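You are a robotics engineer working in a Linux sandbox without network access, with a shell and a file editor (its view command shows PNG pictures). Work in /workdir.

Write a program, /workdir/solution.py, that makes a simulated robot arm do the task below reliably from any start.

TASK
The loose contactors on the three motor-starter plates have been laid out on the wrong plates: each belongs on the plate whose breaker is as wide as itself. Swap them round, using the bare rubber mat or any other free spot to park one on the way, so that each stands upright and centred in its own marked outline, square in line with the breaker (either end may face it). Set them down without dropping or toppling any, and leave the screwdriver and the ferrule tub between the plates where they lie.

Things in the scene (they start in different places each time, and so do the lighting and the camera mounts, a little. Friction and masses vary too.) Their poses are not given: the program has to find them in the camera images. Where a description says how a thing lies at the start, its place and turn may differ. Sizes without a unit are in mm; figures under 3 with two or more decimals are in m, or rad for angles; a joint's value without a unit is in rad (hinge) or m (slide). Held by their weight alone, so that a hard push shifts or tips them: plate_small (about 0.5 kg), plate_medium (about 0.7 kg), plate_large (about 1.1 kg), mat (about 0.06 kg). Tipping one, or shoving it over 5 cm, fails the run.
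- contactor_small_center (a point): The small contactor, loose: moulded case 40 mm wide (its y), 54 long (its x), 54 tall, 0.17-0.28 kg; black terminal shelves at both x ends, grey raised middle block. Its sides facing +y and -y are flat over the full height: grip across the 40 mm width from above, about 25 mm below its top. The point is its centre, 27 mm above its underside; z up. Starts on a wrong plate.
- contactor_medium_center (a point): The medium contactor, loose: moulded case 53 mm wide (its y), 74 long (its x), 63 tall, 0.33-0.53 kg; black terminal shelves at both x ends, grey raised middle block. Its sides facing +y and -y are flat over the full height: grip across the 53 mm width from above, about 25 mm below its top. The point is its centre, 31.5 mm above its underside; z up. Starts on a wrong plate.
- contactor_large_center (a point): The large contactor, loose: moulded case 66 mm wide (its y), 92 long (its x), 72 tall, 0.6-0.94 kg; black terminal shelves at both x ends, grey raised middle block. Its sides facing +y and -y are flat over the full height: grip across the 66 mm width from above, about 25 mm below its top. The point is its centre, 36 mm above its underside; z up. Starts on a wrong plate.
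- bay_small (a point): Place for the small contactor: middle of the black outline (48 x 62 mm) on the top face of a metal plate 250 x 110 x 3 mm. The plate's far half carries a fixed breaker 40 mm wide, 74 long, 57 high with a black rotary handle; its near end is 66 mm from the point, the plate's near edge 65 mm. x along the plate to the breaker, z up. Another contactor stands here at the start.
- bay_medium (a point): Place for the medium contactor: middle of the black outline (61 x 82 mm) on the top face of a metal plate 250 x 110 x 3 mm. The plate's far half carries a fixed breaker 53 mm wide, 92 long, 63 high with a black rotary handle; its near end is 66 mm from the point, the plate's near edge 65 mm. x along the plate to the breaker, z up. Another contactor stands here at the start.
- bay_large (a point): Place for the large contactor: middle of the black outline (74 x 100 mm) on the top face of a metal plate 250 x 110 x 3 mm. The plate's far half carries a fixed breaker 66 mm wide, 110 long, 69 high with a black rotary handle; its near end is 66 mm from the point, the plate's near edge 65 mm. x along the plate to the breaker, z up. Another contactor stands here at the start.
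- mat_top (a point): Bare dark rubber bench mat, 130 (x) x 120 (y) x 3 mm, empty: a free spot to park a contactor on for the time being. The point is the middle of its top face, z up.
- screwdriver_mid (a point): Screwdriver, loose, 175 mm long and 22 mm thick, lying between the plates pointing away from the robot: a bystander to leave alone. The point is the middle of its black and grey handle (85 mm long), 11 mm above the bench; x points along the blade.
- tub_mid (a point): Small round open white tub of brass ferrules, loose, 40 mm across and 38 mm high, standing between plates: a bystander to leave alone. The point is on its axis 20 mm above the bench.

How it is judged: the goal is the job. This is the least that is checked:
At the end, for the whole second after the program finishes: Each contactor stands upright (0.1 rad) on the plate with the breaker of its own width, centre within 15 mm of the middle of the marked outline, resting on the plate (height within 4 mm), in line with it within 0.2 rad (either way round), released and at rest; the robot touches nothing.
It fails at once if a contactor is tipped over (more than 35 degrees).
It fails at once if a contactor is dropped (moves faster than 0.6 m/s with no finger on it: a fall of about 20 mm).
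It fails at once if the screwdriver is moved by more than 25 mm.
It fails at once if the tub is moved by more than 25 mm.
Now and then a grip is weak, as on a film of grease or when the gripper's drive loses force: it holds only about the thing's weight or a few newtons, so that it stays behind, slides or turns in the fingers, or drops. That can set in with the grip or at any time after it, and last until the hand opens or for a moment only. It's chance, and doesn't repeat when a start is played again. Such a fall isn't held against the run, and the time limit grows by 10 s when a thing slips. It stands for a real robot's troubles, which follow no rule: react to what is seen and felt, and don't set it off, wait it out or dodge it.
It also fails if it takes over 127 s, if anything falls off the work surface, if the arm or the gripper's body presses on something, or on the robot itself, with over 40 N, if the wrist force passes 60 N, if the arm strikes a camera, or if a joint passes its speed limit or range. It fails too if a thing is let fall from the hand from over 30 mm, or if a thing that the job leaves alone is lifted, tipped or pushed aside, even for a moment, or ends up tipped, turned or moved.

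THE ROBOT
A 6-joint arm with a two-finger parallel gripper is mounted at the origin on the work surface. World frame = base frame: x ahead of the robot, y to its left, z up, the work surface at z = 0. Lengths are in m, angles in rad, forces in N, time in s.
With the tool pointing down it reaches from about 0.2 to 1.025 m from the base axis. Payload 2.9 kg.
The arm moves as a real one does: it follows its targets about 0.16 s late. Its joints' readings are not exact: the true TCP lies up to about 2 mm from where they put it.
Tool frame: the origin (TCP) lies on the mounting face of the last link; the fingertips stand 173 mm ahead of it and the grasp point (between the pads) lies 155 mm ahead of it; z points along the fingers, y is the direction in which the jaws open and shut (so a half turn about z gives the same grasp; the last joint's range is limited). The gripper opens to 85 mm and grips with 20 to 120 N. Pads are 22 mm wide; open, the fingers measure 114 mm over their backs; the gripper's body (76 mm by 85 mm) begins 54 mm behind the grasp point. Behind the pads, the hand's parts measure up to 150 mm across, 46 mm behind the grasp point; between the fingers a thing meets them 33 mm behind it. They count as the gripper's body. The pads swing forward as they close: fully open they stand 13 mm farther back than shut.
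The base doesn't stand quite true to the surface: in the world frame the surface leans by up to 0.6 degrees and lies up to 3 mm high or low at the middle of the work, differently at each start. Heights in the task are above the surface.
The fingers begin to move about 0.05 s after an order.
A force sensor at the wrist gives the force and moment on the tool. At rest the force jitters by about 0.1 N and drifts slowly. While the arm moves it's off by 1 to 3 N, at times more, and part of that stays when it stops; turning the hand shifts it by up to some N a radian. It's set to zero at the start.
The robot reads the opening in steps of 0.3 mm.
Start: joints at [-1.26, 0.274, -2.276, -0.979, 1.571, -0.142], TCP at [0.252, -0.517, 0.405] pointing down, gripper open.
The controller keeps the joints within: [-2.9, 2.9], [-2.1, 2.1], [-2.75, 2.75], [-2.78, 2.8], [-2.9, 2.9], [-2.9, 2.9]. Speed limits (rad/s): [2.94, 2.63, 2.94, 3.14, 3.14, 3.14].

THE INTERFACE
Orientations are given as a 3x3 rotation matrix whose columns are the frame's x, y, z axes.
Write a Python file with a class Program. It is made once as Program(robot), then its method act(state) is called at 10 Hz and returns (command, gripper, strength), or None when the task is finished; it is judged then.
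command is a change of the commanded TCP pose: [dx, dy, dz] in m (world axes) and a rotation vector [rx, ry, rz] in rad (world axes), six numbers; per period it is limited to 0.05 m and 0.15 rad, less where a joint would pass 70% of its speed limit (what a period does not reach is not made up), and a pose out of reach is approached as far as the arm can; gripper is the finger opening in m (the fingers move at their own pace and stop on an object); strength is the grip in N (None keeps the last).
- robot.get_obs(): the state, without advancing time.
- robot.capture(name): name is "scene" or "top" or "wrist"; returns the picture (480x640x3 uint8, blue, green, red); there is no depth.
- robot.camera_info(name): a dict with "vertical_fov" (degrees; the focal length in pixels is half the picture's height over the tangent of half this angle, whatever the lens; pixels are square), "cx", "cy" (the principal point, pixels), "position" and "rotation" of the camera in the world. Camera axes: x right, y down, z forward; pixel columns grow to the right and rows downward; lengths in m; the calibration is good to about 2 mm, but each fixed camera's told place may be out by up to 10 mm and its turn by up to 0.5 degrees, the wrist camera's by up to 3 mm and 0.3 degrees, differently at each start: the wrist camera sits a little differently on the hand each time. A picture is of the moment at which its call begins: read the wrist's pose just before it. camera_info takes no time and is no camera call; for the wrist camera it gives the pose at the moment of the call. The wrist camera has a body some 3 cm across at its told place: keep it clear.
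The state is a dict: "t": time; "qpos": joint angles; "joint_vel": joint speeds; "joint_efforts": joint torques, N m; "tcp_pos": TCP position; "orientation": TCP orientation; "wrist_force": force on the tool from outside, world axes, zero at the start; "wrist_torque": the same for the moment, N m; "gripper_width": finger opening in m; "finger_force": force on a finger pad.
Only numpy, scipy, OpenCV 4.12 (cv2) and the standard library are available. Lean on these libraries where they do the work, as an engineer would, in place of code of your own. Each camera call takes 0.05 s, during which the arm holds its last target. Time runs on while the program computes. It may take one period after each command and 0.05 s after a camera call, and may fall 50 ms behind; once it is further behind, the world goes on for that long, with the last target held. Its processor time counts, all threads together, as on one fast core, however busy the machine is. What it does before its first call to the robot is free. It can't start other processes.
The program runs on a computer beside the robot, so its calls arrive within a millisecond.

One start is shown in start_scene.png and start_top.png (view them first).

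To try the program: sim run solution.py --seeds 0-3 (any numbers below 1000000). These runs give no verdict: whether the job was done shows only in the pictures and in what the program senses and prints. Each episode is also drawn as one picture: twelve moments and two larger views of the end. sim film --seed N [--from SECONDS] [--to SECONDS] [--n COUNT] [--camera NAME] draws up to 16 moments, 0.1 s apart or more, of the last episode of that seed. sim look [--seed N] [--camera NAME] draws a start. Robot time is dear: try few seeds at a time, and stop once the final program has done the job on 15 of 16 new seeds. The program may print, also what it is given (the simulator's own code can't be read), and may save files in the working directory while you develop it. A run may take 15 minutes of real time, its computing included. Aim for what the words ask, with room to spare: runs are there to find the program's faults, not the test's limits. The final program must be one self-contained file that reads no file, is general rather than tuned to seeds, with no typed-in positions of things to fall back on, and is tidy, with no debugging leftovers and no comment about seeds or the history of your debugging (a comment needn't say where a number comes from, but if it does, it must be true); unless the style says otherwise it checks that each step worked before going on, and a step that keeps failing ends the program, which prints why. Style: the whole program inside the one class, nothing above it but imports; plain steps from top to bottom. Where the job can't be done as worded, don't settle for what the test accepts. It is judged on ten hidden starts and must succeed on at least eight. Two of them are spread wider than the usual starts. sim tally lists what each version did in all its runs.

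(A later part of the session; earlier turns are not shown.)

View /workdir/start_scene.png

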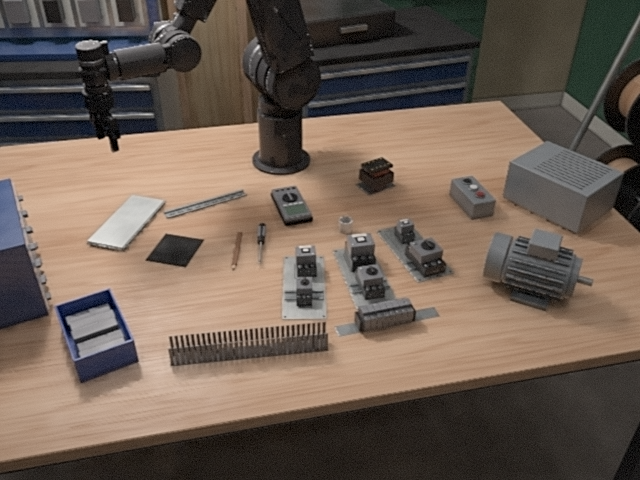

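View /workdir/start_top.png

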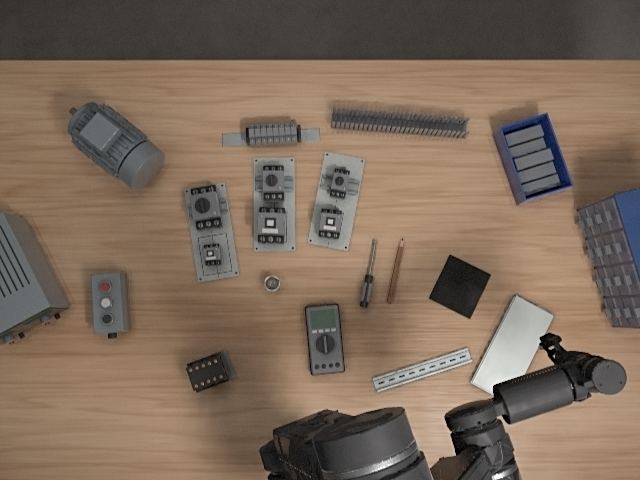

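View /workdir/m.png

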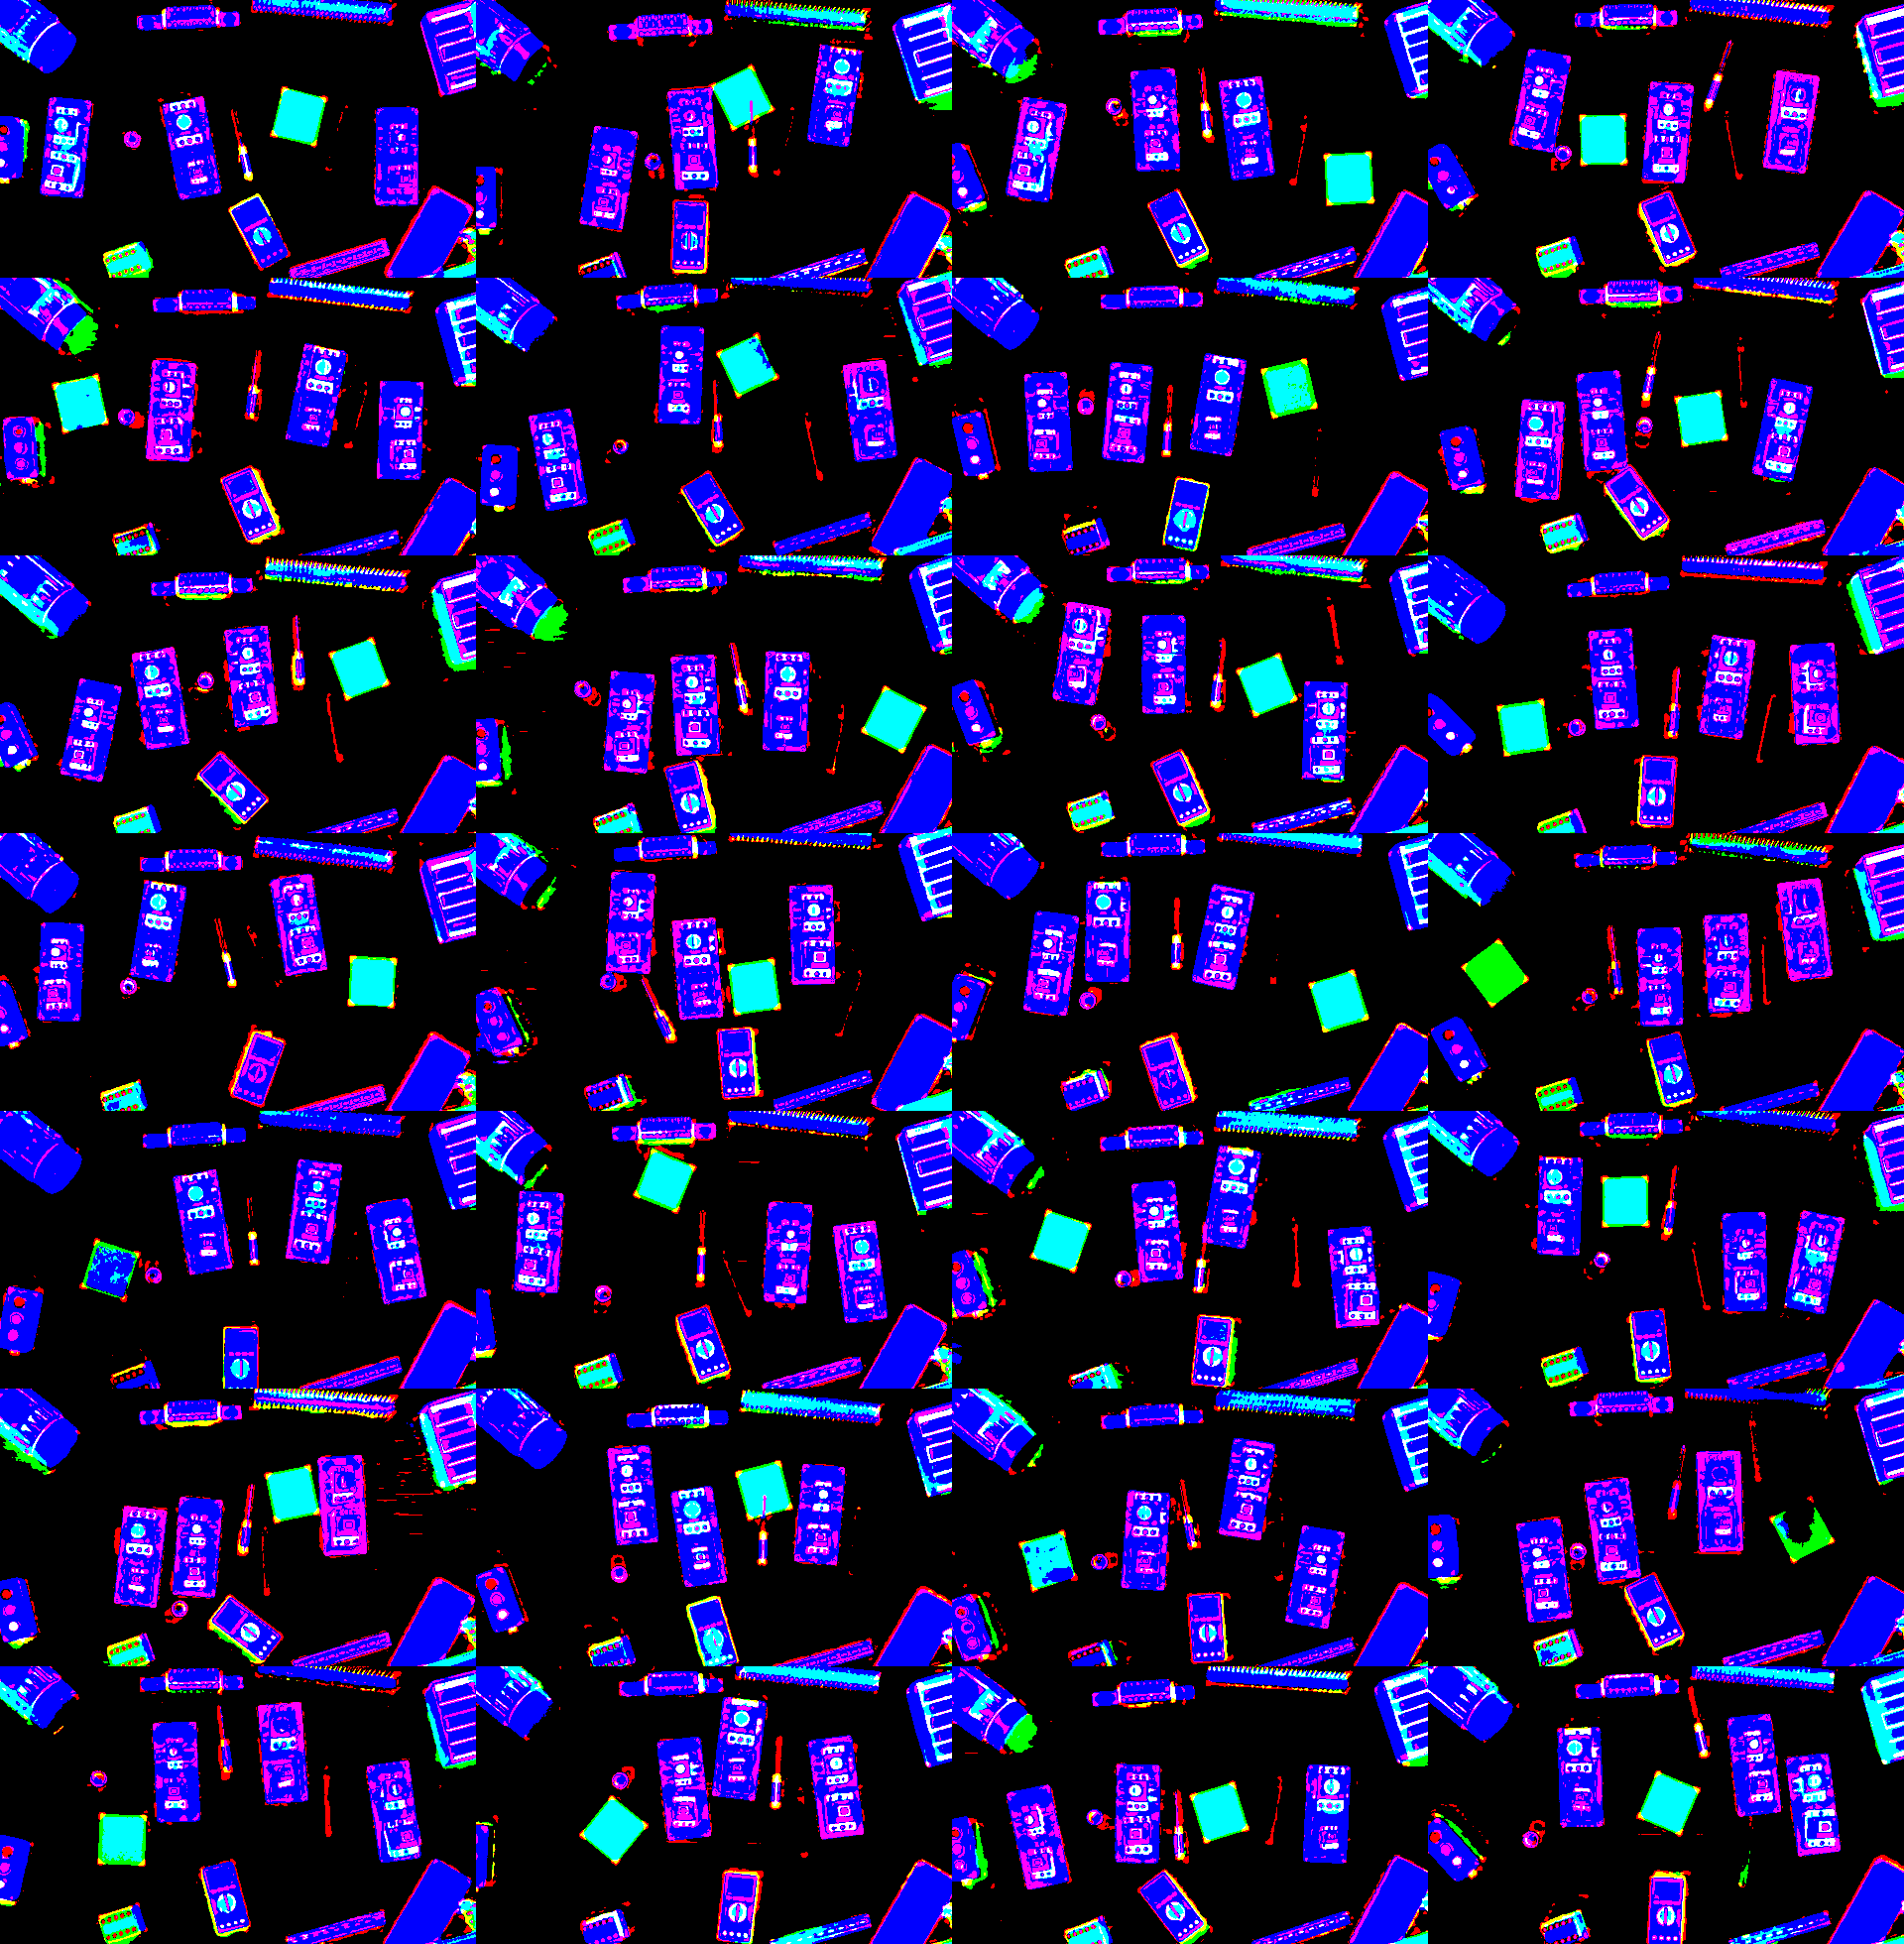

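```bash
cd /workdir; cat > solution.py <<'E'
import cv2
import numpy as np
from scipy import ndimage, optimize, sparse
from scipy.spatial.transform import Rotation


class Program:
    """Puts each contactor on the plate whose breaker is as wide as itself.

    A pose is [x, y, z, yaw]: for a plate the middle of its top face, for a contactor the middle
    of its underside, for the hand the TCP with the tool pointing down. A size is 0, 1 or 2.
    The steps that move the arm are generators which yield one command per period.
    """

    NAMES = ("small", "medium", "large")
    CASES = ((0.054, 0.040, 0.054), (0.074, 0.053, 0.063), (0.092, 0.066, 0.072))  # length, width, height
    BREAKERS = ((0.074, 0.040), (0.092, 0.053), (0.110, 0.066))                    # length, width
    PLATE = (0.250, 0.110)
    MAT = (0.130, 0.120)
    SHEET = 0.003           # thickness of plates and mat
    BAY_X = -0.060          # middle of the outline, along the plate
    BREAKER_X = 0.006       # near end of the breaker, along the plate

    OPEN = 0.085
    STRENGTH = 70.0
    GRASP_AHEAD = 0.155     # grasp point from the TCP
    GRIP_DEPTH = 0.023      # grasp point below the top of the case
    LOOK_Z = 0.42           # TCP height from which the wrist camera sees a whole plate
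    CLEARANCE = 0.030       # between a carried contactor and what it passes over
    CELL = 0.003            # grid of the bench map
    TRIES = 5               # picks allowed per contactor

    def __init__(self, robot):
        self.robot = robot
        self.state = None
        self.hand = None            # commanded pose
        self.opening = self.OPEN    # commanded finger opening
        self.plates = {}            # breaker size -> pose
        self.parts = {}             # contactor size -> pose
        self.mat = None
        self.side_error = 0.0       # how far to the left of the hand's axis the wrist camera sees things
        self.grid = np.stack(np.meshgrid(np.arange(0.15, 1.0, self.CELL), np.arange(-0.7, 0.7, self.CELL),
                                         indexing="ij"), axis=-1)
        self.solid = self.thin = None   # bench map: whatever is not wood, and fine detail
        self.steps = self.job()

    def act(self, state):
        self.state = state
        try:
            return next(self.steps, None)
        except RuntimeError as reason:
            print(f"Stopped at {state['t']:.1f} s: {reason}")
            return None

    # ---------------------------------------------------------------- the job

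    def job(self):
        yield from self.level_hand()
        yield from self.survey()

        picks = [0, 0, 0]
        while (move := self.next_move()) is not None:
            size, goal = move
            picks[size] += 1
            if picks[size] > self.TRIES:
                raise RuntimeError(f"the {self.NAMES[size]} contactor is not in place after {self.TRIES} picks")
            yield from self.transfer(size, goal)
            yield from self.find_again(size)
        print(f"All three contactors stand in their outlines after {self.state['t']:.1f} s")

    def survey(self):
        """Find the plates from overhead, then measure each one and what is on it from close by."""
        rough_plates = self.map_bench(self.view("top"))
        rough_plates.sort(key=lambda plate: plate[1])
        shifts = []
        for rough in rough_plates:
            view, plate = yield from self.inspect_plate(rough)
            self.plates[self.breaker_size(view, plate)] = plate
            shifts.append(plate[:2] - rough[:2])
            found = [self.find_contactor(view, size, self.bay(plate), 0.03) for size in range(3)]
            size = int(np.argmax([score for score, _ in found]))
            if found[size][0] < 0.7:
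                raise RuntimeError("no contactor recognised on one of the plates")
            self.parts[size] = found[size][1]
        if len(self.plates) < 3 or len(self.parts) < 3:
            raise RuntimeError("did not see one breaker and one contactor of each size")

        # The plates show by how much the overhead camera's map is displaced.
        shift = np.mean(shifts, axis=0)
        self.grid += shift
        if self.mat is not None:
            self.mat[:2] += shift

    def next_move(self):
        """The contactor to move next and where to, or None once all are in their outlines."""
        astray = [size for size in range(3) if not self.is_home(size)]
        if not astray:
            return None
        for size in astray:
            if not self.blockers(size):
                return size, self.bay(self.plates[size])
        size = min(blocker for other in astray for blocker in self.blockers(other))
        return size, self.parking_spot(size)

    def transfer(self, size, goal):
        """Take a contactor to goal, or as far as the grip holds, and note where it was left."""
        start = self.parts[size]
        route = self.plan_route(size, start, goal)
        if not (yield from self.grip(size, start)):
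            yield from self.let_go(size)
            return
        grasped = self.held_picture(size)

        # Lift, and put it back if it does not come along firmly.
        yield from self.move([self.grasp_pose(size, route[0])])
        if not self.is_held(size) or self.has_slid(size, grasped):
            print(f"The {self.NAMES[size]} contactor slipped on lifting")
            yield from self.set_down(size, start, slid=True)
            return

        # Carry, and stop at once if it is lost or strikes something.
        load = self.state["wrist_force"]
        arrived = yield from self.move([self.grasp_pose(size, pose) for pose in route], speed=0.22,
                                       stop=lambda: not self.is_held(size) or self.force_since(load) > 20)
        if not arrived:
            goal = np.array([*self.hand[:2], self.bench_height(self.hand), self.hand[3]])
        slid = not arrived or self.has_slid(size, grasped)
        if slid:
            print(f"The {self.NAMES[size]} contactor slipped on the way")
        yield from self.set_down(size, goal, slid)

    def grip(self, size, pose):
        """Come down over a contactor and close on it; tells whether it is between the pads."""
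        width = self.CASES[size][1]
        grasp = self.grasp_pose(size, pose)
        self.opening = min(width + 0.020, self.OPEN)
        above = grasp + [0, 0, 0.060, 0]
        yield from self.move([[*above[:2], max(above[2], self.hand[2] - 0.08), above[3]], above])
        free = self.state["wrist_force"]
        if not (yield from self.move([grasp], speed=0.05, stop=lambda: self.force_since(free) > 8)):
            print(f"The fingers met something on the way down to the {self.NAMES[size]} contactor")
            return False
        self.opening = 0.0
        yield from self.wait_for_fingers()
        return self.is_held(size)

    def set_down(self, size, pose, slid):
        """Lower until the contactor is felt to stand, then let go. One that has slid touches early."""
        self.parts[size] = pose.copy()
        rest = self.grasp_pose(size, pose)
        if self.is_held(size) and not slid:
            hanging = self.state["wrist_force"]
            yield from self.move([rest + [0, 0, 0.007, 0]], speed=0.08, stop=lambda: self.force_since(hanging) > 8)
        hanging = self.state["wrist_force"]
        while self.is_held(size) and self.hand[2] > rest[2] - 0.007:
            if self.state["wrist_force"][2] - hanging[2] > 4:
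                yield from self.halt()
                break
            yield self.command(self.hand - [0, 0, 0.001, 0])
        yield from self.let_go(size)

    def let_go(self, size):
        """Open just clear of the case and rise straight up."""
        self.opening = min(self.CASES[size][1] + 0.020, self.OPEN)
        yield from self.wait_for_fingers()
        yield from self.move([[*self.hand[:2], max(self.hand[2], 0.31), self.hand[3]]], speed=0.2, settle=False)

    def find_again(self, size):
        """See where a contactor really stands after the hand has left it."""
        expected = self.parts[size]
        self.opening = self.OPEN
        if np.linalg.norm(self.offset(self.bay(self.plates[size]), expected)[:2]) < 0.03:
            view, self.plates[size] = yield from self.inspect_plate(self.plates[size])
        else:
            yield from self.move([[*expected[:2], self.LOOK_Z, expected[3]]])
            view = self.view("wrist")
        score, pose = self.find_contactor(view, size, expected, 0.03)
        if score < 0.8:
            score, pose = self.find_contactor(view, size, expected, 0.15)
        if score < 0.8:
            raise RuntimeError(f"the {self.NAMES[size]} contactor is not to be seen standing upright")
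        self.parts[size] = pose

    # ---------------------------------------------------------------- planning

    def bay(self, plate):
        return np.array([*self.to_world(plate, [self.BAY_X, 0.0]), plate[3]])

    def is_home(self, size):
        along, across, turn = self.offset(self.bay(self.plates[size]), self.parts[size])
        return np.hypot(along, across) < 0.007 and abs(turn) < 0.07

    def blockers(self, size):
        """The other contactors that stand where this one and the fingers have to go."""
        length, width, _ = self.CASES[size]
        room = self.footprint(self.bay(self.plates[size]), length + 0.01, width + 0.045)
        return [other for other, pose in self.parts.items()
                if other != size and (room & self.footprint(pose, *self.CASES[other][:2])).any()]

    def bench_height(self, pose):
        """Height of the bench under a pose, interpolated from the plates."""
        plates = np.array(list(self.plates.values()))
        distances = np.linalg.norm(plates[:, :2] - pose[:2], axis=1)
        return np.average(plates[:, 2], weights=1 / (distances + 0.05) ** 2) - self.SHEET

    def clutter(self):
        """Map of everything on the bench but the plates and the mat."""
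        clutter = self.solid | self.thin
        if self.mat is not None:
            clutter &= ~self.footprint(self.mat, self.MAT[0] + 0.018, self.MAT[1] + 0.018)
            clutter |= self.thin & self.footprint(self.mat, self.MAT[0] - 0.024, self.MAT[1] - 0.024)
        for plate in self.plates.values():
            clutter &= ~self.footprint(plate, self.PLATE[0] + 0.018, self.PLATE[1] + 0.018)
        return clutter

    def parking_spot(self, size):
        """The mat if nothing lies on it, otherwise the nearest bare patch of bench."""
        length, width, _ = self.CASES[size]
        taken = self.clutter()
        for plate in self.plates.values():
            taken |= self.footprint(plate, *self.PLATE)
        for other, pose in self.parts.items():
            if other != size:
                taken |= self.footprint(pose, *self.CASES[other][:2])
        if self.mat is not None:
            spot = np.array([*self.mat[:2], self.bench_height(self.mat) + self.SHEET, self.parts[size][3]])
            if not (taken & self.footprint(spot, length + 0.04, width + 0.07)).any():
                return spot
            taken |= self.footprint(self.mat, *self.MAT)

        room = ndimage.distance_transform_edt(~taken) * self.CELL
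        reach = np.linalg.norm(self.grid, axis=-1)
        spots = self.grid[(room > width / 2 + 0.05) & (reach > 0.35) & (reach < 0.8)]
        if not len(spots):
            raise RuntimeError("there is no free spot to park a contactor on")
        detour = sum(np.linalg.norm(spots - end[:2], axis=1) for end in (self.parts[size], self.plates[size]))
        spot = spots[np.argmin(detour)]
        return np.array([*spot, self.bench_height(spot), self.parts[size][3]])

    def plan_route(self, size, start, goal):
        """Poses for the carried contactor: low, and over bare ground where there is any."""
        # Heights are upper bounds: slim clutter is no taller than the tub, bulky clutter is unknown.
        clutter = self.clutter()
        bulky = cv2.morphologyEx(clutter.astype(np.uint8), cv2.MORPH_OPEN, np.ones((19, 19), np.uint8))
        heights = np.maximum(0.035 * clutter, 0.12 * bulky)
        for other, plate in self.plates.items():
            length = self.BREAKERS[other][0]
            middle = [*self.to_world(plate, [self.BREAKER_X + length / 2, 0.0]), plate[3]]
            heights[self.footprint(middle, *self.BREAKERS[other])] = 0.085
        for other, pose in self.parts.items():
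            if other != size:
                heights[self.footprint(pose, *self.CASES[other][:2])] = self.CASES[other][2]

        # What the case passes over, and what the case and the fingers together must clear.
        length, width, _ = self.CASES[size]
        below, cleared = np.zeros_like(heights), np.zeros_like(heights)
        for yaw in (start[3], goal[3]):
            case = (self.stencil(length + 0.016, width + 0.016, yaw) > 0.5).astype(np.uint8)
            fingers = (self.stencil(0.04, width + 0.06, yaw) > 0.5).astype(np.uint8)
            below = np.maximum(below, cv2.dilate(heights, case))
            cleared = np.maximum.reduce([cleared, below, cv2.dilate(heights, fingers) - 0.01])

        # Cheapest path on a coarser grid.
        cells, below, cleared = self.grid[::3, ::3].reshape(-1, 2), below[::3, ::3], cleared[::3, ::3]
        reach = np.linalg.norm(cells, axis=1)
        cost = 1 + (4 * (below > 0) + 40 * cleared).ravel() + 100 * ((reach < 0.3) | (reach > 0.85))
        index = np.arange(len(cells)).reshape(below.shape)
        pairs = [(index[1:], index[:-1]), (index[:, 1:], index[:, :-1]),
                 (index[1:, 1:], index[:-1, :-1]), (index[1:, :-1], index[:-1, 1:])]
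        a, b = (np.concatenate([pair[end].ravel() for pair in pairs]) for end in (0, 1))
        weights = (cost[a] + cost[b]) * np.linalg.norm(cells[a] - cells[b], axis=1)
        graph = sparse.csr_matrix((weights, (a, b)), shape=(len(cells), len(cells)))
        first, last = (np.argmin(np.linalg.norm(cells - end[:2], axis=1)) for end in (start, goal))
        _, towards_goal = sparse.csgraph.dijkstra(graph, directed=False, indices=last, return_predecessors=True)
        path = [first]
        while path[-1] != last:
            path.append(towards_goal[path[-1]])

        # Rise well before each obstacle and round off the corners.
        lift = ndimage.maximum_filter1d(cleared.ravel()[path], 9, mode="nearest")
        route = ndimage.gaussian_filter1d(np.column_stack([cells[path], lift]), 1.5, axis=0, mode="nearest")
        route = np.vstack([[*start[:2], route[0, 2]], route[1:-1], [*goal[:2], route[-1, 2]]])
        route[:, 2] += np.linspace(start[2], goal[2], len(route)) + self.CLEARANCE
        return np.column_stack([route, np.linspace(start[3], goal[3], len(route))])

    # ---------------------------------------------------------------- seeing

    def view(self, name):
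        camera = self.robot.camera_info(name)
        return self.robot.capture(name).astype(np.float32), camera

    def map_bench(self, view):
        """Make the bench map from the overhead picture; returns the rough poses of the plates."""
        image, camera = view
        pixels = self.project(camera, np.dstack([self.grid, np.zeros(self.grid.shape[:2])]))
        bench = cv2.remap(cv2.GaussianBlur(image, (0, 0), 0.7), pixels.astype(np.float32), None,
                          cv2.INTER_LINEAR, borderMode=cv2.BORDER_REPLICATE)
        grey = bench.mean(axis=2)
        level = np.median(grey)
        not_wood = np.clip((0.75 - self.woodiness(bench)) / 0.3, 0, 1)
        detail = np.abs(bench - cv2.medianBlur(bench.astype(np.uint8), 13)).max(axis=2) / level
        self.solid, self.thin = not_wood > 0.5, detail > 0.1

        # The mat is a dark, even square; a plate is a grey oblong with much detail on it.
        dark = np.clip((0.9 - grey / level) / 0.3, 0, 1)
        busy = np.clip(detail / 0.15, 0, 1)
        (score, mat), = self.find_oblongs(dark, busy, -1.0, self.MAT, np.arange(-0.8, 0.8, 0.1), 1)
        self.mat = mat if score > 0.45 else None
        plates = self.find_oblongs(not_wood, np.minimum(cv2.blur(busy, (9, 9)), 0.4), 1.0, self.PLATE,
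                                   np.arange(-0.8, 0.81, 0.05), 3)
        if min(score for score, _ in plates) < 1.0:
            raise RuntimeError("the overhead camera does not show three plates")
        return [pose for _, pose in plates]

    def find_oblongs(self, mask, texture, texture_weight, shape, yaws, count):
        """The best (score, pose) pairs for an oblong that fills mask and has a clear rim."""
        scores = []
        for yaw in yaws:
            inside = self.stencil(*shape, yaw)
            rim = self.stencil(shape[0] + 0.024, shape[1] + 0.024, yaw) - inside
            scores.append(cv2.filter2D(mask + texture_weight * texture, -1, inside / inside.sum())
                          - cv2.filter2D(mask, -1, rim / rim.sum()))
        best, turn = np.max(scores, axis=0), np.argmax(scores, axis=0)
        found = []
        for _ in range(count):
            cell = np.unravel_index(np.argmax(best), best.shape)
            found.append((best[cell], np.array([*self.grid[cell], self.SHEET, yaws[turn[cell]]])))
            best[np.linalg.norm(self.grid - self.grid[cell], axis=-1) < 0.1] = -np.inf
        return found

    def inspect_plate(self, plate):
        """Look at a plate with the wrist camera; returns the view and the plate's measured pose."""
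        for _ in range(3):
            yield from self.move([[*self.to_world(plate, [0.008, 0.0])[:2], self.LOOK_Z, plate[3]]])
            view = self.view("wrist")
            plate, support = self.fit_plate(view, plate)
            if support > 0.6:
                return view, plate
        raise RuntimeError("cannot make out the edges of a plate")

    def fit_plate(self, view, plate):
        """Fit the plate's outline to where metal meets wood; also returns the share of it that fits."""
        image, camera = view
        wood = np.clip(self.woodiness(cv2.GaussianBlur(image, (0, 0), 1.0)), 0, 1)
        # The ends are sampled by the corners only, as the contactor and the breaker hide their middles.
        along = np.linspace(-0.118, 0.118, 40)
        across = np.outer([-1, 1], np.linspace(0.040, 0.052, 8)).ravel()
        points = np.array([(u, side * self.PLATE[1] / 2) for side in (-1, 1) for u in along]
                          + [(end * self.PLATE[0] / 2, v) for end in (-1, 1) for v in across])
        normals = np.repeat([(0, -1), (0, 1), (-1, 0), (1, 0)], [len(along)] * 2 + [len(across)] * 2, axis=0)

        for reach in (0.030, 0.010, 0.004):
            rays = points[:, None] + normals[:, None] * np.arange(-reach, reach, 0.0002)[:, None]
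            pixels = self.project(camera, self.to_world(plate, rays))
            profiles = ndimage.map_coordinates(wood, [pixels[..., 1], pixels[..., 0]], order=1, mode="nearest")
            rise = ndimage.gaussian_filter1d(profiles, 5, axis=1, order=1)
            edges = pixels[np.arange(len(points)), rise.argmax(axis=1)]
            seen = rise.max(axis=1) > 0.025

            def misses(pose):
                local = self.to_local(pose, self.back_project(camera, edges, pose[2]))
                return np.sum((local - points) * normals, axis=1)[seen] * 1000

            if not seen.any():
                return plate, 0.0
            plate = optimize.least_squares(misses, plate, loss="cauchy", f_scale=0.5,
                                           x_scale=[0.001, 0.001, 0.001, 0.01]).x
        return plate, np.sum(np.abs(misses(plate)) < 1.5) / len(points)

    def breaker_size(self, view, plate):
        """Which breaker's black terminal shelves and handle best match the far half of the plate."""
        u, v = np.mgrid[-58:59, -36:37] * 0.001
        middle = np.array([*self.to_world(plate, [0.062, 0.0]), plate[3]]) + [0, 0, 0.045, 0]
        scores = []
        for length, width in self.BREAKERS:
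            x = u + 0.062 - self.BREAKER_X - length / 2
            shelves = (np.abs(np.abs(x) - 0.4 * length) < 0.1 * length) & (np.abs(v) < 0.47 * width)
            handle = np.hypot(x, v - 0.08 * width) < 0.3 * width
            scores.append(self.match(view, 1.0 - (shelves | handle), 0.001, middle, 0.003, [0.0])[0])
        return int(np.argmax(scores))

    def find_contactor(self, view, size, guess, reach):
        """Score and pose of an upright contactor within reach of guess, from the marks on its top."""
        length, width, height = self.CASES[size]
        top = guess + [0, 0, height, 0]
        for step, reach, turns in ((0.001, reach, np.arange(-np.pi, np.pi, 0.12)),
                                   (0.0004, 0.003, np.arange(-0.1, 0.11, 0.01))):
            rows, columns = round(0.285 * length / step), round(0.47 * width / step)
            u, v = np.mgrid[-rows:rows + 1, -columns:columns + 1] * step
            u, v = u / length, np.abs(v) / width
            marks = np.full(u.shape, 0.42)
            marks[(np.abs(u) < 0.16) & (v < 0.215)] = 0.2           # black frame
            marks[(np.abs(u) < 0.078) & (v < 0.123)] = 0.8          # white button
            marks[(np.abs(u + 0.203) < 0.063) & (v < 0.305)] = 0.75  # white label
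            score, top = self.match(view, marks, step, top, reach, turns)
        return score, np.array([*top[:2], guess[2], self.half_turn(top[3])])

    def match(self, view, pattern, step, pose, reach, turns):
        """Best correlation, and its pose, of a level pattern (rows along x) near a pose."""
        image, camera = view
        grey = cv2.GaussianBlur(image.mean(axis=2), (0, 0), 0.6)
        pattern = cv2.GaussianBlur(pattern.astype(np.float32), (0, 0), 0.8)
        margin = round(reach / step)
        rows, columns = np.add(pattern.shape, 2 * margin)
        corners = np.float32([(0, 0), (rows - 1, 0), (0, columns - 1), (rows - 1, columns - 1)])
        best = (-1.0, pose)
        for turn in turns:
            frame = pose + [0, 0, 0, turn]
            pixels = self.project(camera, self.to_world(frame, (corners - corners[3] / 2) * step))
            warp = cv2.getPerspectiveTransform(np.float32(pixels), corners[:, ::-1].copy())
            patch = cv2.warpPerspective(grey, warp, (int(columns), int(rows)))
            _, score, _, (column, row) = cv2.minMaxLoc(cv2.matchTemplate(patch, pattern, cv2.TM_CCOEFF_NORMED))
            if score > best[0]:
                centre = self.to_world(frame, (np.array([row, column]) - margin) * step)
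                best = (score, np.array([*centre, frame[3]]))
        return best

    def held_picture(self, size):
        """The wrist picture, and the box in it that the top of a well-held contactor fills."""
        length, width, _ = self.CASES[size]
        image, camera = self.view("wrist")
        top = self.hand - [0, 0, self.GRASP_AHEAD - self.GRIP_DEPTH, 0]
        corners = [(u * length, v * width) for u in (0.3, -0.1) for v in (-0.4, 0.4)]
        box = cv2.boundingRect(np.float32(self.project(camera, self.to_world(top, corners))))
        return image.mean(axis=2), box

    def has_slid(self, size, grasped):
        """Whether the contactor has moved in the hand since the picture taken on grasping it."""
        before, (x, y, width, height) = grasped
        now, _ = self.held_picture(size)
        _, score, _, place = cv2.minMaxLoc(
            cv2.matchTemplate(now, before[y:y + height, x:x + width], cv2.TM_CCOEFF_NORMED))
        return score < 0.6 or np.hypot(place[0] - x, place[1] - y) > 6

    @staticmethod
    def woodiness(image):
        """Warmth of colour relative to the picture's median: about 1 on wood, 0 on grey."""
        warmth = (image[..., 2] - image[..., 0]) / (image.sum(axis=2) + 20)
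        return warmth / np.percentile(warmth, 60)

    # ---------------------------------------------------------------- moving and feeling

    def level_hand(self):
        """Take the present pose as the commanded one, with the tool pointing exactly down."""
        rotation = np.array(self.state["orientation"])
        self.hand = np.array([*self.state["tcp_pos"], np.arctan2(rotation[1, 0], rotation[0, 0])])
        level = Rotation.from_euler("xz", [np.pi, self.hand[3]]) * Rotation.from_matrix(rotation).inv()
        yield np.r_[0, 0, 0, level.as_rotvec()], self.opening, self.STRENGTH

    def grasp_pose(self, size, pose):
        """Where the hand is when it holds a contactor that has the given pose."""
        position = self.to_world(pose, [0.0, -self.side_error])
        return np.array([*position[:2], pose[2] + self.CASES[size][2] - self.GRIP_DEPTH + self.GRASP_AHEAD, pose[3]])

    def command(self, pose):
        change = pose - self.hand
        self.hand = np.array(pose)
        return np.r_[change[:3], 0, 0, change[3]], self.opening, self.STRENGTH

    def move(self, poses, speed=0.35, stop=lambda: False, settle=True):
        """Go smoothly through poses; tells whether the end was reached before stop() came true."""
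        poses = np.vstack([self.hand, poses])
        legs = np.diff(poses, axis=0)
        periods = np.maximum(np.linalg.norm(legs[:, :3], axis=1) / (0.1 * speed), np.abs(legs[:, 3]) / 0.1)
        times = np.r_[0, np.cumsum(periods + 1e-6)]
        pace = np.convolve(np.ones(int(np.ceil(times[-1]))), np.ones(4))
        for time in np.cumsum(pace) / pace.sum() * times[-1]:
            yield self.command(np.array([np.interp(time, times, values) for values in poses.T]))
            if stop():
                yield from self.halt()
                return False
        if settle:
            yield from self.come_to_rest()
            if np.linalg.norm(self.state["tcp_pos"] - self.hand[:3]) > 0.012:
                raise RuntimeError("the arm did not get to where it was sent")
        return True

    def halt(self):
        """Take back what the arm has not yet done of its commands."""
        yield self.command(np.array([*self.state["tcp_pos"], self.hand[3]]))
        yield from self.come_to_rest()

    def come_to_rest(self):
        for period in range(12):
            yield self.command(self.hand)
            if period >= 2 and np.abs(self.state["joint_vel"]).max() < 0.01:
                return

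    def wait_for_fingers(self):
        for period in range(20):
            before = self.state["gripper_width"]
            yield self.command(self.hand)
            if period >= 3 and abs(self.state["gripper_width"] - before) < 0.0002:
                return

    def is_held(self, size):
        return abs(self.state["gripper_width"] - self.CASES[size][1]) < 0.004

    def force_since(self, reference):
        return np.linalg.norm(self.state["wrist_force"] - reference)

    # ---------------------------------------------------------------- geometry

    @staticmethod
    def half_turn(angle):
        """The angle within a quarter turn of zero that is the same but for half turns."""
        return (angle + np.pi / 2) % np.pi - np.pi / 2

    @staticmethod
    def to_world(pose, points):
        """World positions of (along, across) points in the level plane of a pose."""
        cos, sin = np.cos(pose[3]), np.sin(pose[3])
        return np.asarray(points) @ [[cos, sin, 0], [-sin, cos, 0]] + pose[:3]

    @staticmethod
    def to_local(pose, points):
        cos, sin = np.cos(pose[3]), np.sin(pose[3])
        return (points[..., :2] - pose[:2]) @ [[cos, -sin], [sin, cos]]

    def offset(self, frame, pose):
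        """Along, across and turn of a pose as seen from another."""
        return np.array([*self.to_local(frame, pose), self.half_turn(pose[3] - frame[3])])

    def footprint(self, pose, length, width):
        """The cells of the bench map under an oblong."""
        return np.all(np.abs(self.to_local(pose, self.grid)) < [length / 2, width / 2], axis=-1)

    def stencil(self, length, width, yaw):
        """A turned oblong with soft edges, as a filter kernel for the bench map."""
        cells = np.stack(np.mgrid[-52:53, -52:53], axis=-1)
        inside = np.array([length, width]) / (2 * self.CELL) - np.abs(self.to_local([0, 0, 0, yaw], cells))
        return np.clip(inside + 0.5, 0, 1).prod(axis=-1).astype(np.float32)

    @staticmethod
    def focal_length(camera):
        return 240 / np.tan(np.radians(camera["vertical_fov"]) / 2)

    def project(self, camera, points):
        local = (points - camera["position"]) @ camera["rotation"]
        return local[..., :2] / local[..., 2:] * self.focal_length(camera) + [camera["cx"], camera["cy"]]

    def back_project(self, camera, pixels, z):
        """World points at height z that show at the given pixels."""
        slopes = (pixels - [camera["cx"], camera["cy"]]) / self.focal_length(camera)
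        rays = np.column_stack([slopes, np.ones(len(slopes))]) @ np.transpose(camera["rotation"])
        return camera["position"] + rays * (z - camera["position"][2]) / rays[:, 2:]
E
cat > off.py <<'E'
import numpy as np,cv2,glob,pickle,time
from solution import Program
np.set_printoptions(precision=3,suppress=True,linewidth=170)
cam=pickle.load(open(glob.glob('d/start*')[0],'rb'))['top'][1]
class P(Program):
    def find_oblongs(s,*a):
        r=super().find_oblongs(*a[:-1],a[-1]+1); s.sc+=[round(float(x[0]),2) for x in r]; return r[:-1]
for f in sorted(glob.glob('tops/*')):
    p=P(None);p.sc=[];t=time.time()
    try: pl=p.map_bench((cv2.imread(f).astype(np.float32),cam))
    except RuntimeError as e: print(e)
    print(f,p.sc,p.mat,round(time.time()-t,2))
for f in sorted(glob.glob('d/probe*')):
    L=pickle.load(open(f,'rb'));p=Program(None)
    for i in (1,3,5):
        _,tag,img,c,st=L[i];v=(img.astype(np.float32),c)
        t=time.time()
        pl,s=p.fit_plate(v,np.array([tag[0],tag[1],.003,tag[2]]))
        sc=[];m=p.match
        p.match=lambda *a:(sc.append(m(*a)[0]),m(*a))[1]
        b=p.breaker_size(v,pl); p.match=m
        fc=[p.find_contactor(v,k,p.bay(pl),.03) for k in range(3)]
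        k=np.argmax([x[0] for x in fc]);t=time.time()-t
        t2=time.time();w=[p.find_contactor(v,k,p.bay(pl),.15)[0] for k in range(3)]
        print(pl*1000,round(s,2),b,np.array(sc),np.array([x[0] for x in fc]),np.array(w),p.offset(p.bay(pl),fc[k][1])*1000,round(t,2),round(time.time()-t2,2))
E
python3 off.py
```

```text
tops/1.png [0.57, 0.25, 1.33, 1.3, 1.26, 0.93] [ 0.531 -0.382  0.003 -0.3  ] 0.46
tops/10.png [0.58, 0.27, 1.32, 1.29, 1.28, 0.95] [ 0.468 -0.352  0.003 -0.2  ] 0.43
tops/11.png [0.7, 0.21, 1.34, 1.32, 1.31, 0.95] [ 0.462 -0.448  0.003 -0.5  ] 0.44
tops/12.png [0.75, 0.31, 1.32, 1.29, 1.26, 0.95] [0.531 0.206 0.003 0.4  ] 0.44
tops/13.png [0.73, 0.26, 1.3, 1.29, 1.28, 0.95] [ 0.528 -0.355  0.003 -0.1  ] 0.43
tops/14.png [0.73, 0.22, 1.25, 1.23, 1.23, 0.97] [ 0.48  -0.247  0.003  0.2  ] 0.44
tops/15.png [0.79, 0.21, 1.32, 1.3, 1.3, 0.93] [0.54  0.119 0.003 0.1  ] 0.46
tops/16.png [0.72, 0.22, 1.3, 1.29, 1.27, 0.94] [ 0.684  0.065  0.003 -0.1  ] 0.46
tops/17.png [0.77, 0.25, 1.28, 1.26, 1.21, 0.91] [ 0.522  0.053  0.003 -0.1  ] 0.47
tops/18.png [0.72, 0.22, 1.3, 1.3, 1.3, 0.95] [ 0.702  0.08   0.003 -0.1  ] 0.49
tops/19.png [0.77, 0.23, 1.31, 1.28, 1.21, 0.96] [0.657 0.194 0.003 0.2  ] 0.56
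tops/2.png [0.72, 0.33, 1.34, 1.31, 1.3, 0.94] [ 0.489 -0.085  0.003 -0.3  ] 0.58
tops/20.png [0.7, 0.09, 1.32, 1.32, 1.31, 0.95] [ 0.606 -0.157  0.003 -0.2  ] 0.6
tops/21.png [0.69, 0.32, 1.32, 1.25, 1.24, 0.94] [ 0.654 -0.073  0.003  0.5  ] 0.56
tops/22.png [0.71, 0.4, 1.25, 1.21, 1.21, 0.94] [ 0.447 -0.403  0.003  0.1  ] 0.56
tops/23.png [0.74, 0.25, 1.33, 1.3, 1.27, 0.95] [ 0.546  0.158  0.003 -0.   ] 0.55
tops/24.png [0.66, 0.39, 1.32, 1.26, 1.25, 0.93] [0.582 0.395 0.003 0.2  ] 0.53
tops/25.png [0.76, 0.27, 1.32, 1.3, 1.29, 0.93] [ 0.678 -0.085  0.003  0.4  ] 0.56
tops/26.png [0.54, 0.24, 1.32, 1.31, 1.31, 0.94] [ 0.621 -0.253  0.003  0.2  ] 0.58
tops/27.png [0.7, 0.23, 1.34, 1.31, 1.25, 0.94] [ 0.543 -0.091  0.003  0.1  ] 0.58
tops/28.png [0.74, 0.25, 1.33, 1.31, 1.29, 0.93] [ 0.612 -0.307  0.003  0.4  ] 0.6
tops/29.png [0.7, 0.56, 1.28, 1.27, 1.23, 0.94] [ 0.483 -0.454  0.003 -0.5  ] 0.6
tops/3.png [0.74, 0.42, 1.32, 1.31, 1.3, 0.93] [ 0.573 -0.196  0.003  0.4  ] 0.56
tops/30.png [0.74, 0.32, 1.27, 1.26, 1.19, 0.96] [0.465 0.359 0.003 0.1  ] 0.54
tops/31.png [0.62, 0.12, 1.33, 1.32, 1.3, 0.95] [ 0.525 -0.34   0.003 -0.1  ] 0.53
tops/32.png [0.71, 0.23, 1.29, 1.27, 1.22, 0.96] [ 0.51  -0.103  0.003  0.1  ] 0.55
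tops/33.png [0.49, 0.25, 1.25, 1.25, 1.2, 0.94] [ 0.477 -0.376  0.003  0.3  ] 0.55
tops/34.png [0.75, 0.34, 1.33, 1.3, 1.29, 0.95] [0.546 0.431 0.003 0.6  ] 0.56
tops/35.png [0.79, 0.2, 1.23, 1.21, 1.2, 0.95] [ 0.498  0.32   0.003 -0.3  ] 0.57
tops/36.png [0.66, 0.21, 1.3, 1.27, 1.22, 0.94] [ 0.723  0.122  0.003 -0.4  ] 0.57
tops/37.png [0.69, 0.27, 1.27, 1.26, 1.26, 0.93] [ 0.57   0.323  0.003 -0.3  ] 0.54
tops/38.png [0.75, 0.24, 1.31, 1.3, 1.28, 0.91] [ 0.669  0.101  0.003 -0.   ] 0.52
tops/39.png [0.76, 0.23, 1.31, 1.29, 1.24, 0.96] [ 0.633 -0.139  0.003  0.2  ] 0.55
tops/4.png [0.66, 0.13, 1.34, 1.33, 1.32, 0.93] [ 0.642 -0.127  0.003  0.3  ] 0.52
tops/40.png [0.7, 0.29, 1.33, 1.31, 1.27, 0.91] [0.465 0.356 0.003 0.3  ] 0.54
tops/41.png [0.74, 0.23, 1.23, 1.23, 1.22, 0.96] [ 0.543 -0.346  0.003  0.5  ] 0.51
tops/42.png [0.74, 0.23, 1.3, 1.29, 1.26, 0.95] [ 0.462  0.29   0.003 -0.   ] 0.55
tops/43.png [0.75, 0.2, 1.25, 1.25, 1.24, 0.94] [ 0.486  0.251  0.003 -0.7  ] 0.53
tops/44.png [0.76, 0.5, 1.3, 1.3, 1.23, 0.93] [ 0.531 -0.076  0.003  0.3  ] 0.53
tops/45.png [0.74, 0.28, 1.29, 1.28, 1.26, 0.93] [ 0.555 -0.007  0.003 -0.4  ] 0.52
tops/5.png [0.7, 0.25, 1.3, 1.3, 1.29, 0.94] [0.414 0.308 0.003 0.4  ] 0.5
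tops/6.png [0.63, 0.16, 1.29, 1.27, 1.24, 0.94] [ 0.627 -0.091  0.003 -0.1  ] 0.5
[ 576.744 -287.321    7.479   12.959] 1.0 1 [0.413 0.64  0.138] [0.422 0.622 0.962] [0.    0.    0.962] [ -0.892   5.02  -71.593] 0.18 0.39
[ 657.935 -102.83     7.469 -158.071] 1.0 2 [0.285 0.409 0.546] [0.959 0.392 0.359] [0. 0. 0.] [ -5.279  -3.532 108.407] 0.16 0.39
[ 606.718  364.421    4.849 -132.597] 1.0 0 [0.62  0.259 0.119] [0.508 0.945 0.43 ] [0. 0. 0.] [  2.549   4.673 108.407] 0.16 0.41
[ 677.369  -97.374    3.48  -175.575] 0.99 1 [0.492 0.69  0.194] [0.394 0.618 0.959] [0.    0.    0.959] [  -7.007    4.643 -121.593] 0.17 0.4
[624.818 101.309   1.815 140.715] 1.0 0 [0.643 0.332 0.119] [0.503 0.951 0.472] [0.    0.    0.891] [  -2.518   -0.659 -121.593] 0.16 0.39
[508.936 350.622   0.673  83.86 ] 1.0 2 [0.393 0.481 0.69 ] [0.974 0.39  0.329] [0. 0. 0.] [ 2.846 -2.328 88.407] 0.16 0.39
[ 705.23  -188.147    3.101  -97.514] 1.0 0 [0.608 0.288 0.086] [0.499 0.928 0.402] [0. 0. 0.] [  3.933   0.79  118.407] 0.16 0.39
[ 651.907    7.796    3.721 -201.865] 1.0 2 [0.241 0.348 0.508] [0.919 0.434 0.344] [0. 0. 0.] [ 1.591  0.173 58.407] 0.16 0.36
[516.017 224.795   4.731 124.406] 0.96 1 [0.374 0.557 0.079] [0.539 0.613 0.952] [0.    0.    0.952] [ -7.883   1.527 -91.593] 0.16 0.37
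[ 663.122 -346.738   -0.757  158.061] 1.0 2 [0.31  0.437 0.608] [0.97  0.404 0.336] [0.97 0.   0.  ] [ -3.274   5.48  -41.593] 0.16 0.37
[ 570.281 -149.956   -0.364   69.267] 0.94 1 [0.458 0.673 0.107] [0.521 0.615 0.967] [0. 0. 0.] [  -8.041    4.589 -121.593] 0.16 0.35
[531.087  22.159  -0.107  58.329] 1.0 0 [0.634 0.293 0.141] [0.49  0.945 0.456] [0.    0.    0.805] [-0.196  1.99  58.407] 0.15 0.36
```

```bash
cd /workdir; python3 - <<'E'
s=open('solution.py').read()
s=s.replace("""(int(columns), int(rows)))
""","""(int(columns), int(rows)))
            patch[::2, ::2] += 5    # dither: correlation is undefined on a blank area
""")
s=s.replace("""            handle = np.hypot(x, v - 0.08 * width) < 0.3 * width
            scores.append(self.match(view, 1.0 - (shelves | handle), 0.001""","""            for row in (-0.3, 0.0, 0.3):    # bright terminal screws
                shelves &= np.hypot(np.abs(x) - 0.39 * length, v - row * width) > 0.09 * width
            handle = np.hypot(x, v - 0.08 * width) < 0.3 * width
            scores.append(self.match(view, 1.0 - (shelves | handle), 0.001""")
s=s.replace("busy = np.clip(detail / 0.15, 0, 1)","busy = np.clip((detail - 0.04) / 0.08, 0, 1)")
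s=s.replace("self.find_oblongs(dark, busy, -1.0,","self.find_oblongs(dark, busy, -2.0,")
open('solution.py','w').write(s)
E
python3 off.py | cut -c1-170
cat > mk.py <<'E'
s=open('solution.py').read()
s=s.replace('class Program:','class Base:')+'''

import pickle, time as _t
np.set_printoptions(precision=1,suppress=True,linewidth=170)
class Program(Base):
    def __init__(s,r):
        super().__init__(r); s.rec=[]; s.views=[]; s.ev=[]; s.routes=[]
    def say(s,*a): print(f"[{s.state['t']:.1f}]",*a)
    def act(s,st):
        try: c=super().act(st)
        except Exception:
            import traceback; print(traceback.format_exc()); c=None
        s.rec.append((st,s.hand.copy(),s.opening))
        if c is None:
            fn=f'd/run_{_t.time_ns()}.pkl'; print(fn)
            pickle.dump(dict(rec=s.rec,views=s.views,routes=s.routes,clutter=s.clutter(),grid=s.grid,plates=s.plates),open(fn,'wb'))
        return c
    def view(s,n):
        v=super().view(n); s.views.append((s.state['t'],n,v[0].astype(np.uint8),v[1])); return v
    def plan_route(s,size,a,b):
        r=super().plan_route(size,a,b); s.routes.append(r)
        s.say('move',size,a*1000,'->',b*1000,'top',round(r[:,2].max()*1000)); return r
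    def find_again(s,size):
        e=s.parts[size].copy()
        yield from super().find_again(size)
        s.say('  seen-expected',s.offset(e,s.parts[size])*1000,'bay',s.offset(s.bay(s.plates[size]),s.parts[size])*1000)
    def let_go(s,size):
        s.say('  release dz',round(1000*(s.state['tcp_pos'][2]-s.grasp_pose(size,s.parts[size])[2]),1),'F',s.state['wrist_force'],'w',round(1000*s.state['gripper_width'],1))
        yield from super().let_go(size)
'''
open('dbg.py','w').write(s)
E
python3 mk.py; sim run dbg.py --seeds 4-4
```

```text
tops/1.png [0.56, 0.32, 1.3, 1.29, 1.25, 0.88] [ 0.531 -0.382  0.003 -0.3  ] 0.47
tops/10.png [0.57, 0.32, 1.32, 1.28, 1.26, 0.91] [ 0.468 -0.352  0.003 -0.2  ] 0.49
tops/11.png [0.63, 0.14, 1.32, 1.3, 1.27, 0.91] [ 0.462 -0.448  0.003 -0.5  ] 0.46
tops/12.png [0.73, 0.42, 1.32, 1.28, 1.24, 0.92] [0.531 0.206 0.003 0.4  ] 0.43
tops/13.png [0.72, 0.27, 1.28, 1.28, 1.25, 0.92] [ 0.528 -0.355  0.003 -0.1  ] 0.44
tops/14.png [0.72, 0.23, 1.25, 1.22, 1.21, 0.94] [ 0.48  -0.247  0.003  0.2  ] 0.46
tops/15.png [0.79, 0.31, 1.31, 1.3, 1.28, 0.89] [0.54  0.119 0.003 0.1  ] 0.46
tops/16.png [0.67, 0.29, 1.29, 1.27, 1.26, 0.9] [ 0.684  0.065  0.003 -0.1  ] 0.46
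tops/17.png [0.76, 0.32, 1.27, 1.23, 1.2, 0.85] [ 0.522  0.053  0.003 -0.1  ] 0.47
tops/18.png [0.67, 0.18, 1.29, 1.29, 1.27, 0.89] [ 0.705  0.08   0.003 -0.1  ] 0.46
tops/19.png [0.76, 0.29, 1.3, 1.28, 1.18, 0.92] [0.657 0.194 0.003 0.2  ] 0.46
tops/2.png [0.69, 0.29, 1.32, 1.3, 1.27, 0.9] [ 0.489 -0.085  0.003 -0.3  ] 0.47
tops/20.png [0.66, 0.15, 1.31, 1.31, 1.29, 0.92] [ 0.606 -0.157  0.003 -0.2  ] 0.44
tops/21.png [0.65, 0.37, 1.3, 1.24, 1.21, 0.89] [ 0.654 -0.073  0.003  0.5  ] 0.44
tops/22.png [0.7, 0.41, 1.23, 1.2, 1.18, 0.89] [ 0.447 -0.403  0.003  0.1  ] 0.44
tops/23.png [0.71, 0.23, 1.33, 1.3, 1.25, 0.93] [ 0.546  0.158  0.003 -0.   ] 0.44
tops/24.png [0.59, 0.4, 1.3, 1.26, 1.21, 0.87] [0.582 0.395 0.003 0.2  ] 0.44
tops/25.png [0.75, 0.36, 1.31, 1.29, 1.25, 0.89] [ 0.678 -0.085  0.003  0.5  ] 0.44
tops/26.png [0.55, 0.28, 1.3, 1.29, 1.28, 0.9] [ 0.621 -0.253  0.003  0.2  ] 0.44
tops/27.png [0.65, 0.2, 1.33, 1.31, 1.22, 0.93] [ 0.543 -0.091  0.003  0.2  ] 0.44
tops/28.png [0.71, 0.36, 1.32, 1.31, 1.27, 0.89] [ 0.612 -0.307  0.003  0.4  ] 0.46
tops/29.png [0.69, 0.59, 1.28, 1.25, 1.21, 0.89] [ 0.483 -0.454  0.003 -0.5  ] 0.46
tops/3.png [0.72, 0.41, 1.31, 1.29, 1.28, 0.88] [ 0.573 -0.196  0.003  0.4  ] 0.46
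tops/30.png [0.73, 0.35, 1.26, 1.26, 1.17, 0.93] [0.465 0.359 0.003 0.2  ] 0.45
tops/31.png [0.57, 0.14, 1.32, 1.3, 1.27, 0.92] [ 0.525 -0.34   0.003 -0.1  ] 0.43
tops/32.png [0.69, 0.26, 1.29, 1.25, 1.2, 0.93] [ 0.51  -0.103  0.003  0.1  ] 0.42
tops/33.png [0.47, 0.27, 1.24, 1.23, 1.18, 0.89] [ 0.477 -0.376  0.003  0.3  ] 0.43
tops/34.png [0.76, 0.44, 1.32, 1.3, 1.26, 0.92] [0.546 0.431 0.003 0.6  ] 0.45
tops/35.png [0.79, 0.21, 1.2, 1.2, 1.18, 0.9] [ 0.498  0.32   0.003 -0.3  ] 0.45
tops/36.png [0.66, 0.15, 1.3, 1.25, 1.21, 0.91] [ 0.723  0.125  0.003 -0.4  ] 0.43
tops/37.png [0.65, 0.31, 1.26, 1.25, 1.24, 0.87] [ 0.57   0.323  0.003 -0.3  ] 0.43
tops/38.png [0.72, 0.33, 1.29, 1.28, 1.25, 0.86] [ 0.669  0.101  0.003 -0.   ] 0.45
tops/39.png [0.74, 0.25, 1.3, 1.27, 1.24, 0.93] [ 0.633 -0.139  0.003  0.2  ] 0.44
tops/4.png [0.6, 0.11, 1.33, 1.31, 1.3, 0.89] [ 0.645 -0.127  0.003  0.3  ] 0.44
tops/40.png [0.66, 0.37, 1.32, 1.3, 1.24, 0.85] [0.465 0.356 0.003 0.3  ] 0.43
tops/41.png [0.75, 0.23, 1.22, 1.21, 1.21, 0.92] [ 0.543 -0.346  0.003  0.5  ] 0.44
tops/42.png [0.74, 0.2, 1.29, 1.28, 1.23, 0.91] [ 0.462  0.29   0.003 -0.   ] 0.43
tops/43.png [0.72, 0.2, 1.25, 1.24, 1.22, 0.89] [ 0.486  0.251  0.003 -0.7  ] 0.43
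tops/44.png [0.72, 0.54, 1.3, 1.25, 1.22, 0.89] [ 0.531 -0.076  0.003  0.3  ] 0.44
tops/45.png [0.7, 0.32, 1.28, 1.26, 1.24, 0.86] [ 0.555 -0.007  0.003 -0.4  ] 0.45
tops/5.png [0.67, 0.31, 1.27, 1.27, 1.27, 0.91] [0.414 0.308 0.003 0.4  ] 0.49
tops/6.png [0.64, 0.15, 1.27, 1.27, 1.22, 0.89] [ 0.627 -0.091  0.003 -0.1  ] 0.47
[ 576.744 -287.321    7.479   12.959] 1.0 1 [0.444 0.665 0.172] [0.421 0.622 0.961] [0.576 0.622 0.961] [ -0.892   5.02  -71.593] 0.16 0.35
[ 657.935 -102.83     7.469 -158.071] 1.0 2 [0.288 0.448 0.63 ] [0.958 0.392 0.359] [0.958 0.575 0.551] [ -5.279  -3.532 108.407] 0.15 0.37
[ 606.718  364.421    4.849 -132.597] 1.0 0 [0.615 0.274 0.175] [0.507 0.944 0.43 ] [0.618 0.944 0.55 ] [  2.549   4.673 108.407] 0.16 0.36
[ 677.369  -97.374    3.48  -175.575] 0.99 1 [0.498 0.705 0.201] [0.392 0.617 0.958] [0.591 0.617 0.958] [  -7.007    4.643 -121.593] 0.16 0.36
[624.818 101.309   1.815 140.715] 1.0 0 [0.638 0.322 0.153] [0.502 0.95  0.471] [0.585 0.95  0.889] [  -2.518   -0.659 -121.593] 0.15 0.36
[508.936 350.622   0.673  83.86 ] 1.0 2 [0.373 0.5   0.74 ] [0.973 0.389 0.328] [0.973 0.526 0.503] [ 2.846 -2.328 88.407] 0.16 0.36
[ 705.23  -188.147    3.101  -97.514] 1.0 0 [0.609 0.283 0.133] [0.498 0.926 0.402] [0.541 0.926 0.579] [  3.933   0.79  118.407] 0.16 0.36
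[ 651.907    7.796    3.721 -201.865] 1.0 2 [0.225 0.406 0.608] [0.917 0.43  0.343] [0.917 0.564 0.597] [ 1.591  0.173 58.407] 0.16 0.38
[516.017 224.795   4.731 124.406] 0.96 1 [0.399 0.584 0.095] [0.538 0.613 0.95 ] [0.567 0.613 0.95 ] [ -7.883   1.527 -91.593] 0.16 0.36
[ 663.122 -346.738   -0.757  158.061] 1.0 2 [0.3   0.467 0.651] [0.968 0.403 0.336] [0.968 0.515 0.468] [ -3.274   5.48  -41.593] 0.16 0.36
[ 570.281 -149.956   -0.364   69.267] 0.94 1 [0.465 0.678 0.127] [0.521 0.614 0.965] [0.598 0.614 0.965] [  -8.041    4.589 -121.593] 0.16 0.37
[531.087  22.159  -0.107  58.329] 1.0 0 [0.619 0.301 0.181] [0.49  0.944 0.455] [0.541 0.944 0.804] [-0.196  1.99  58.407] 0.16 0.36
seed 4: ran (14.77 s, 1.07 s of it while the program computed)
  peaks (forces smoothed over 0.04 s; joint_speed as a share of its limit): {'wrist_N': 8.12, 'joint_speed': 0.46}
  printed:
    [6.2] move 0 [472.7  48.3   4.  190.8] -> [ 406.8 -164.7    0.9  190.8] top 34
    Stopped at 13.5 s: the arm did not get to where it was sent
    d/run_1799226194384262851.pkl
seed 4 drawn, picture: /workdir/pics/film_6_4.png
1 run
```

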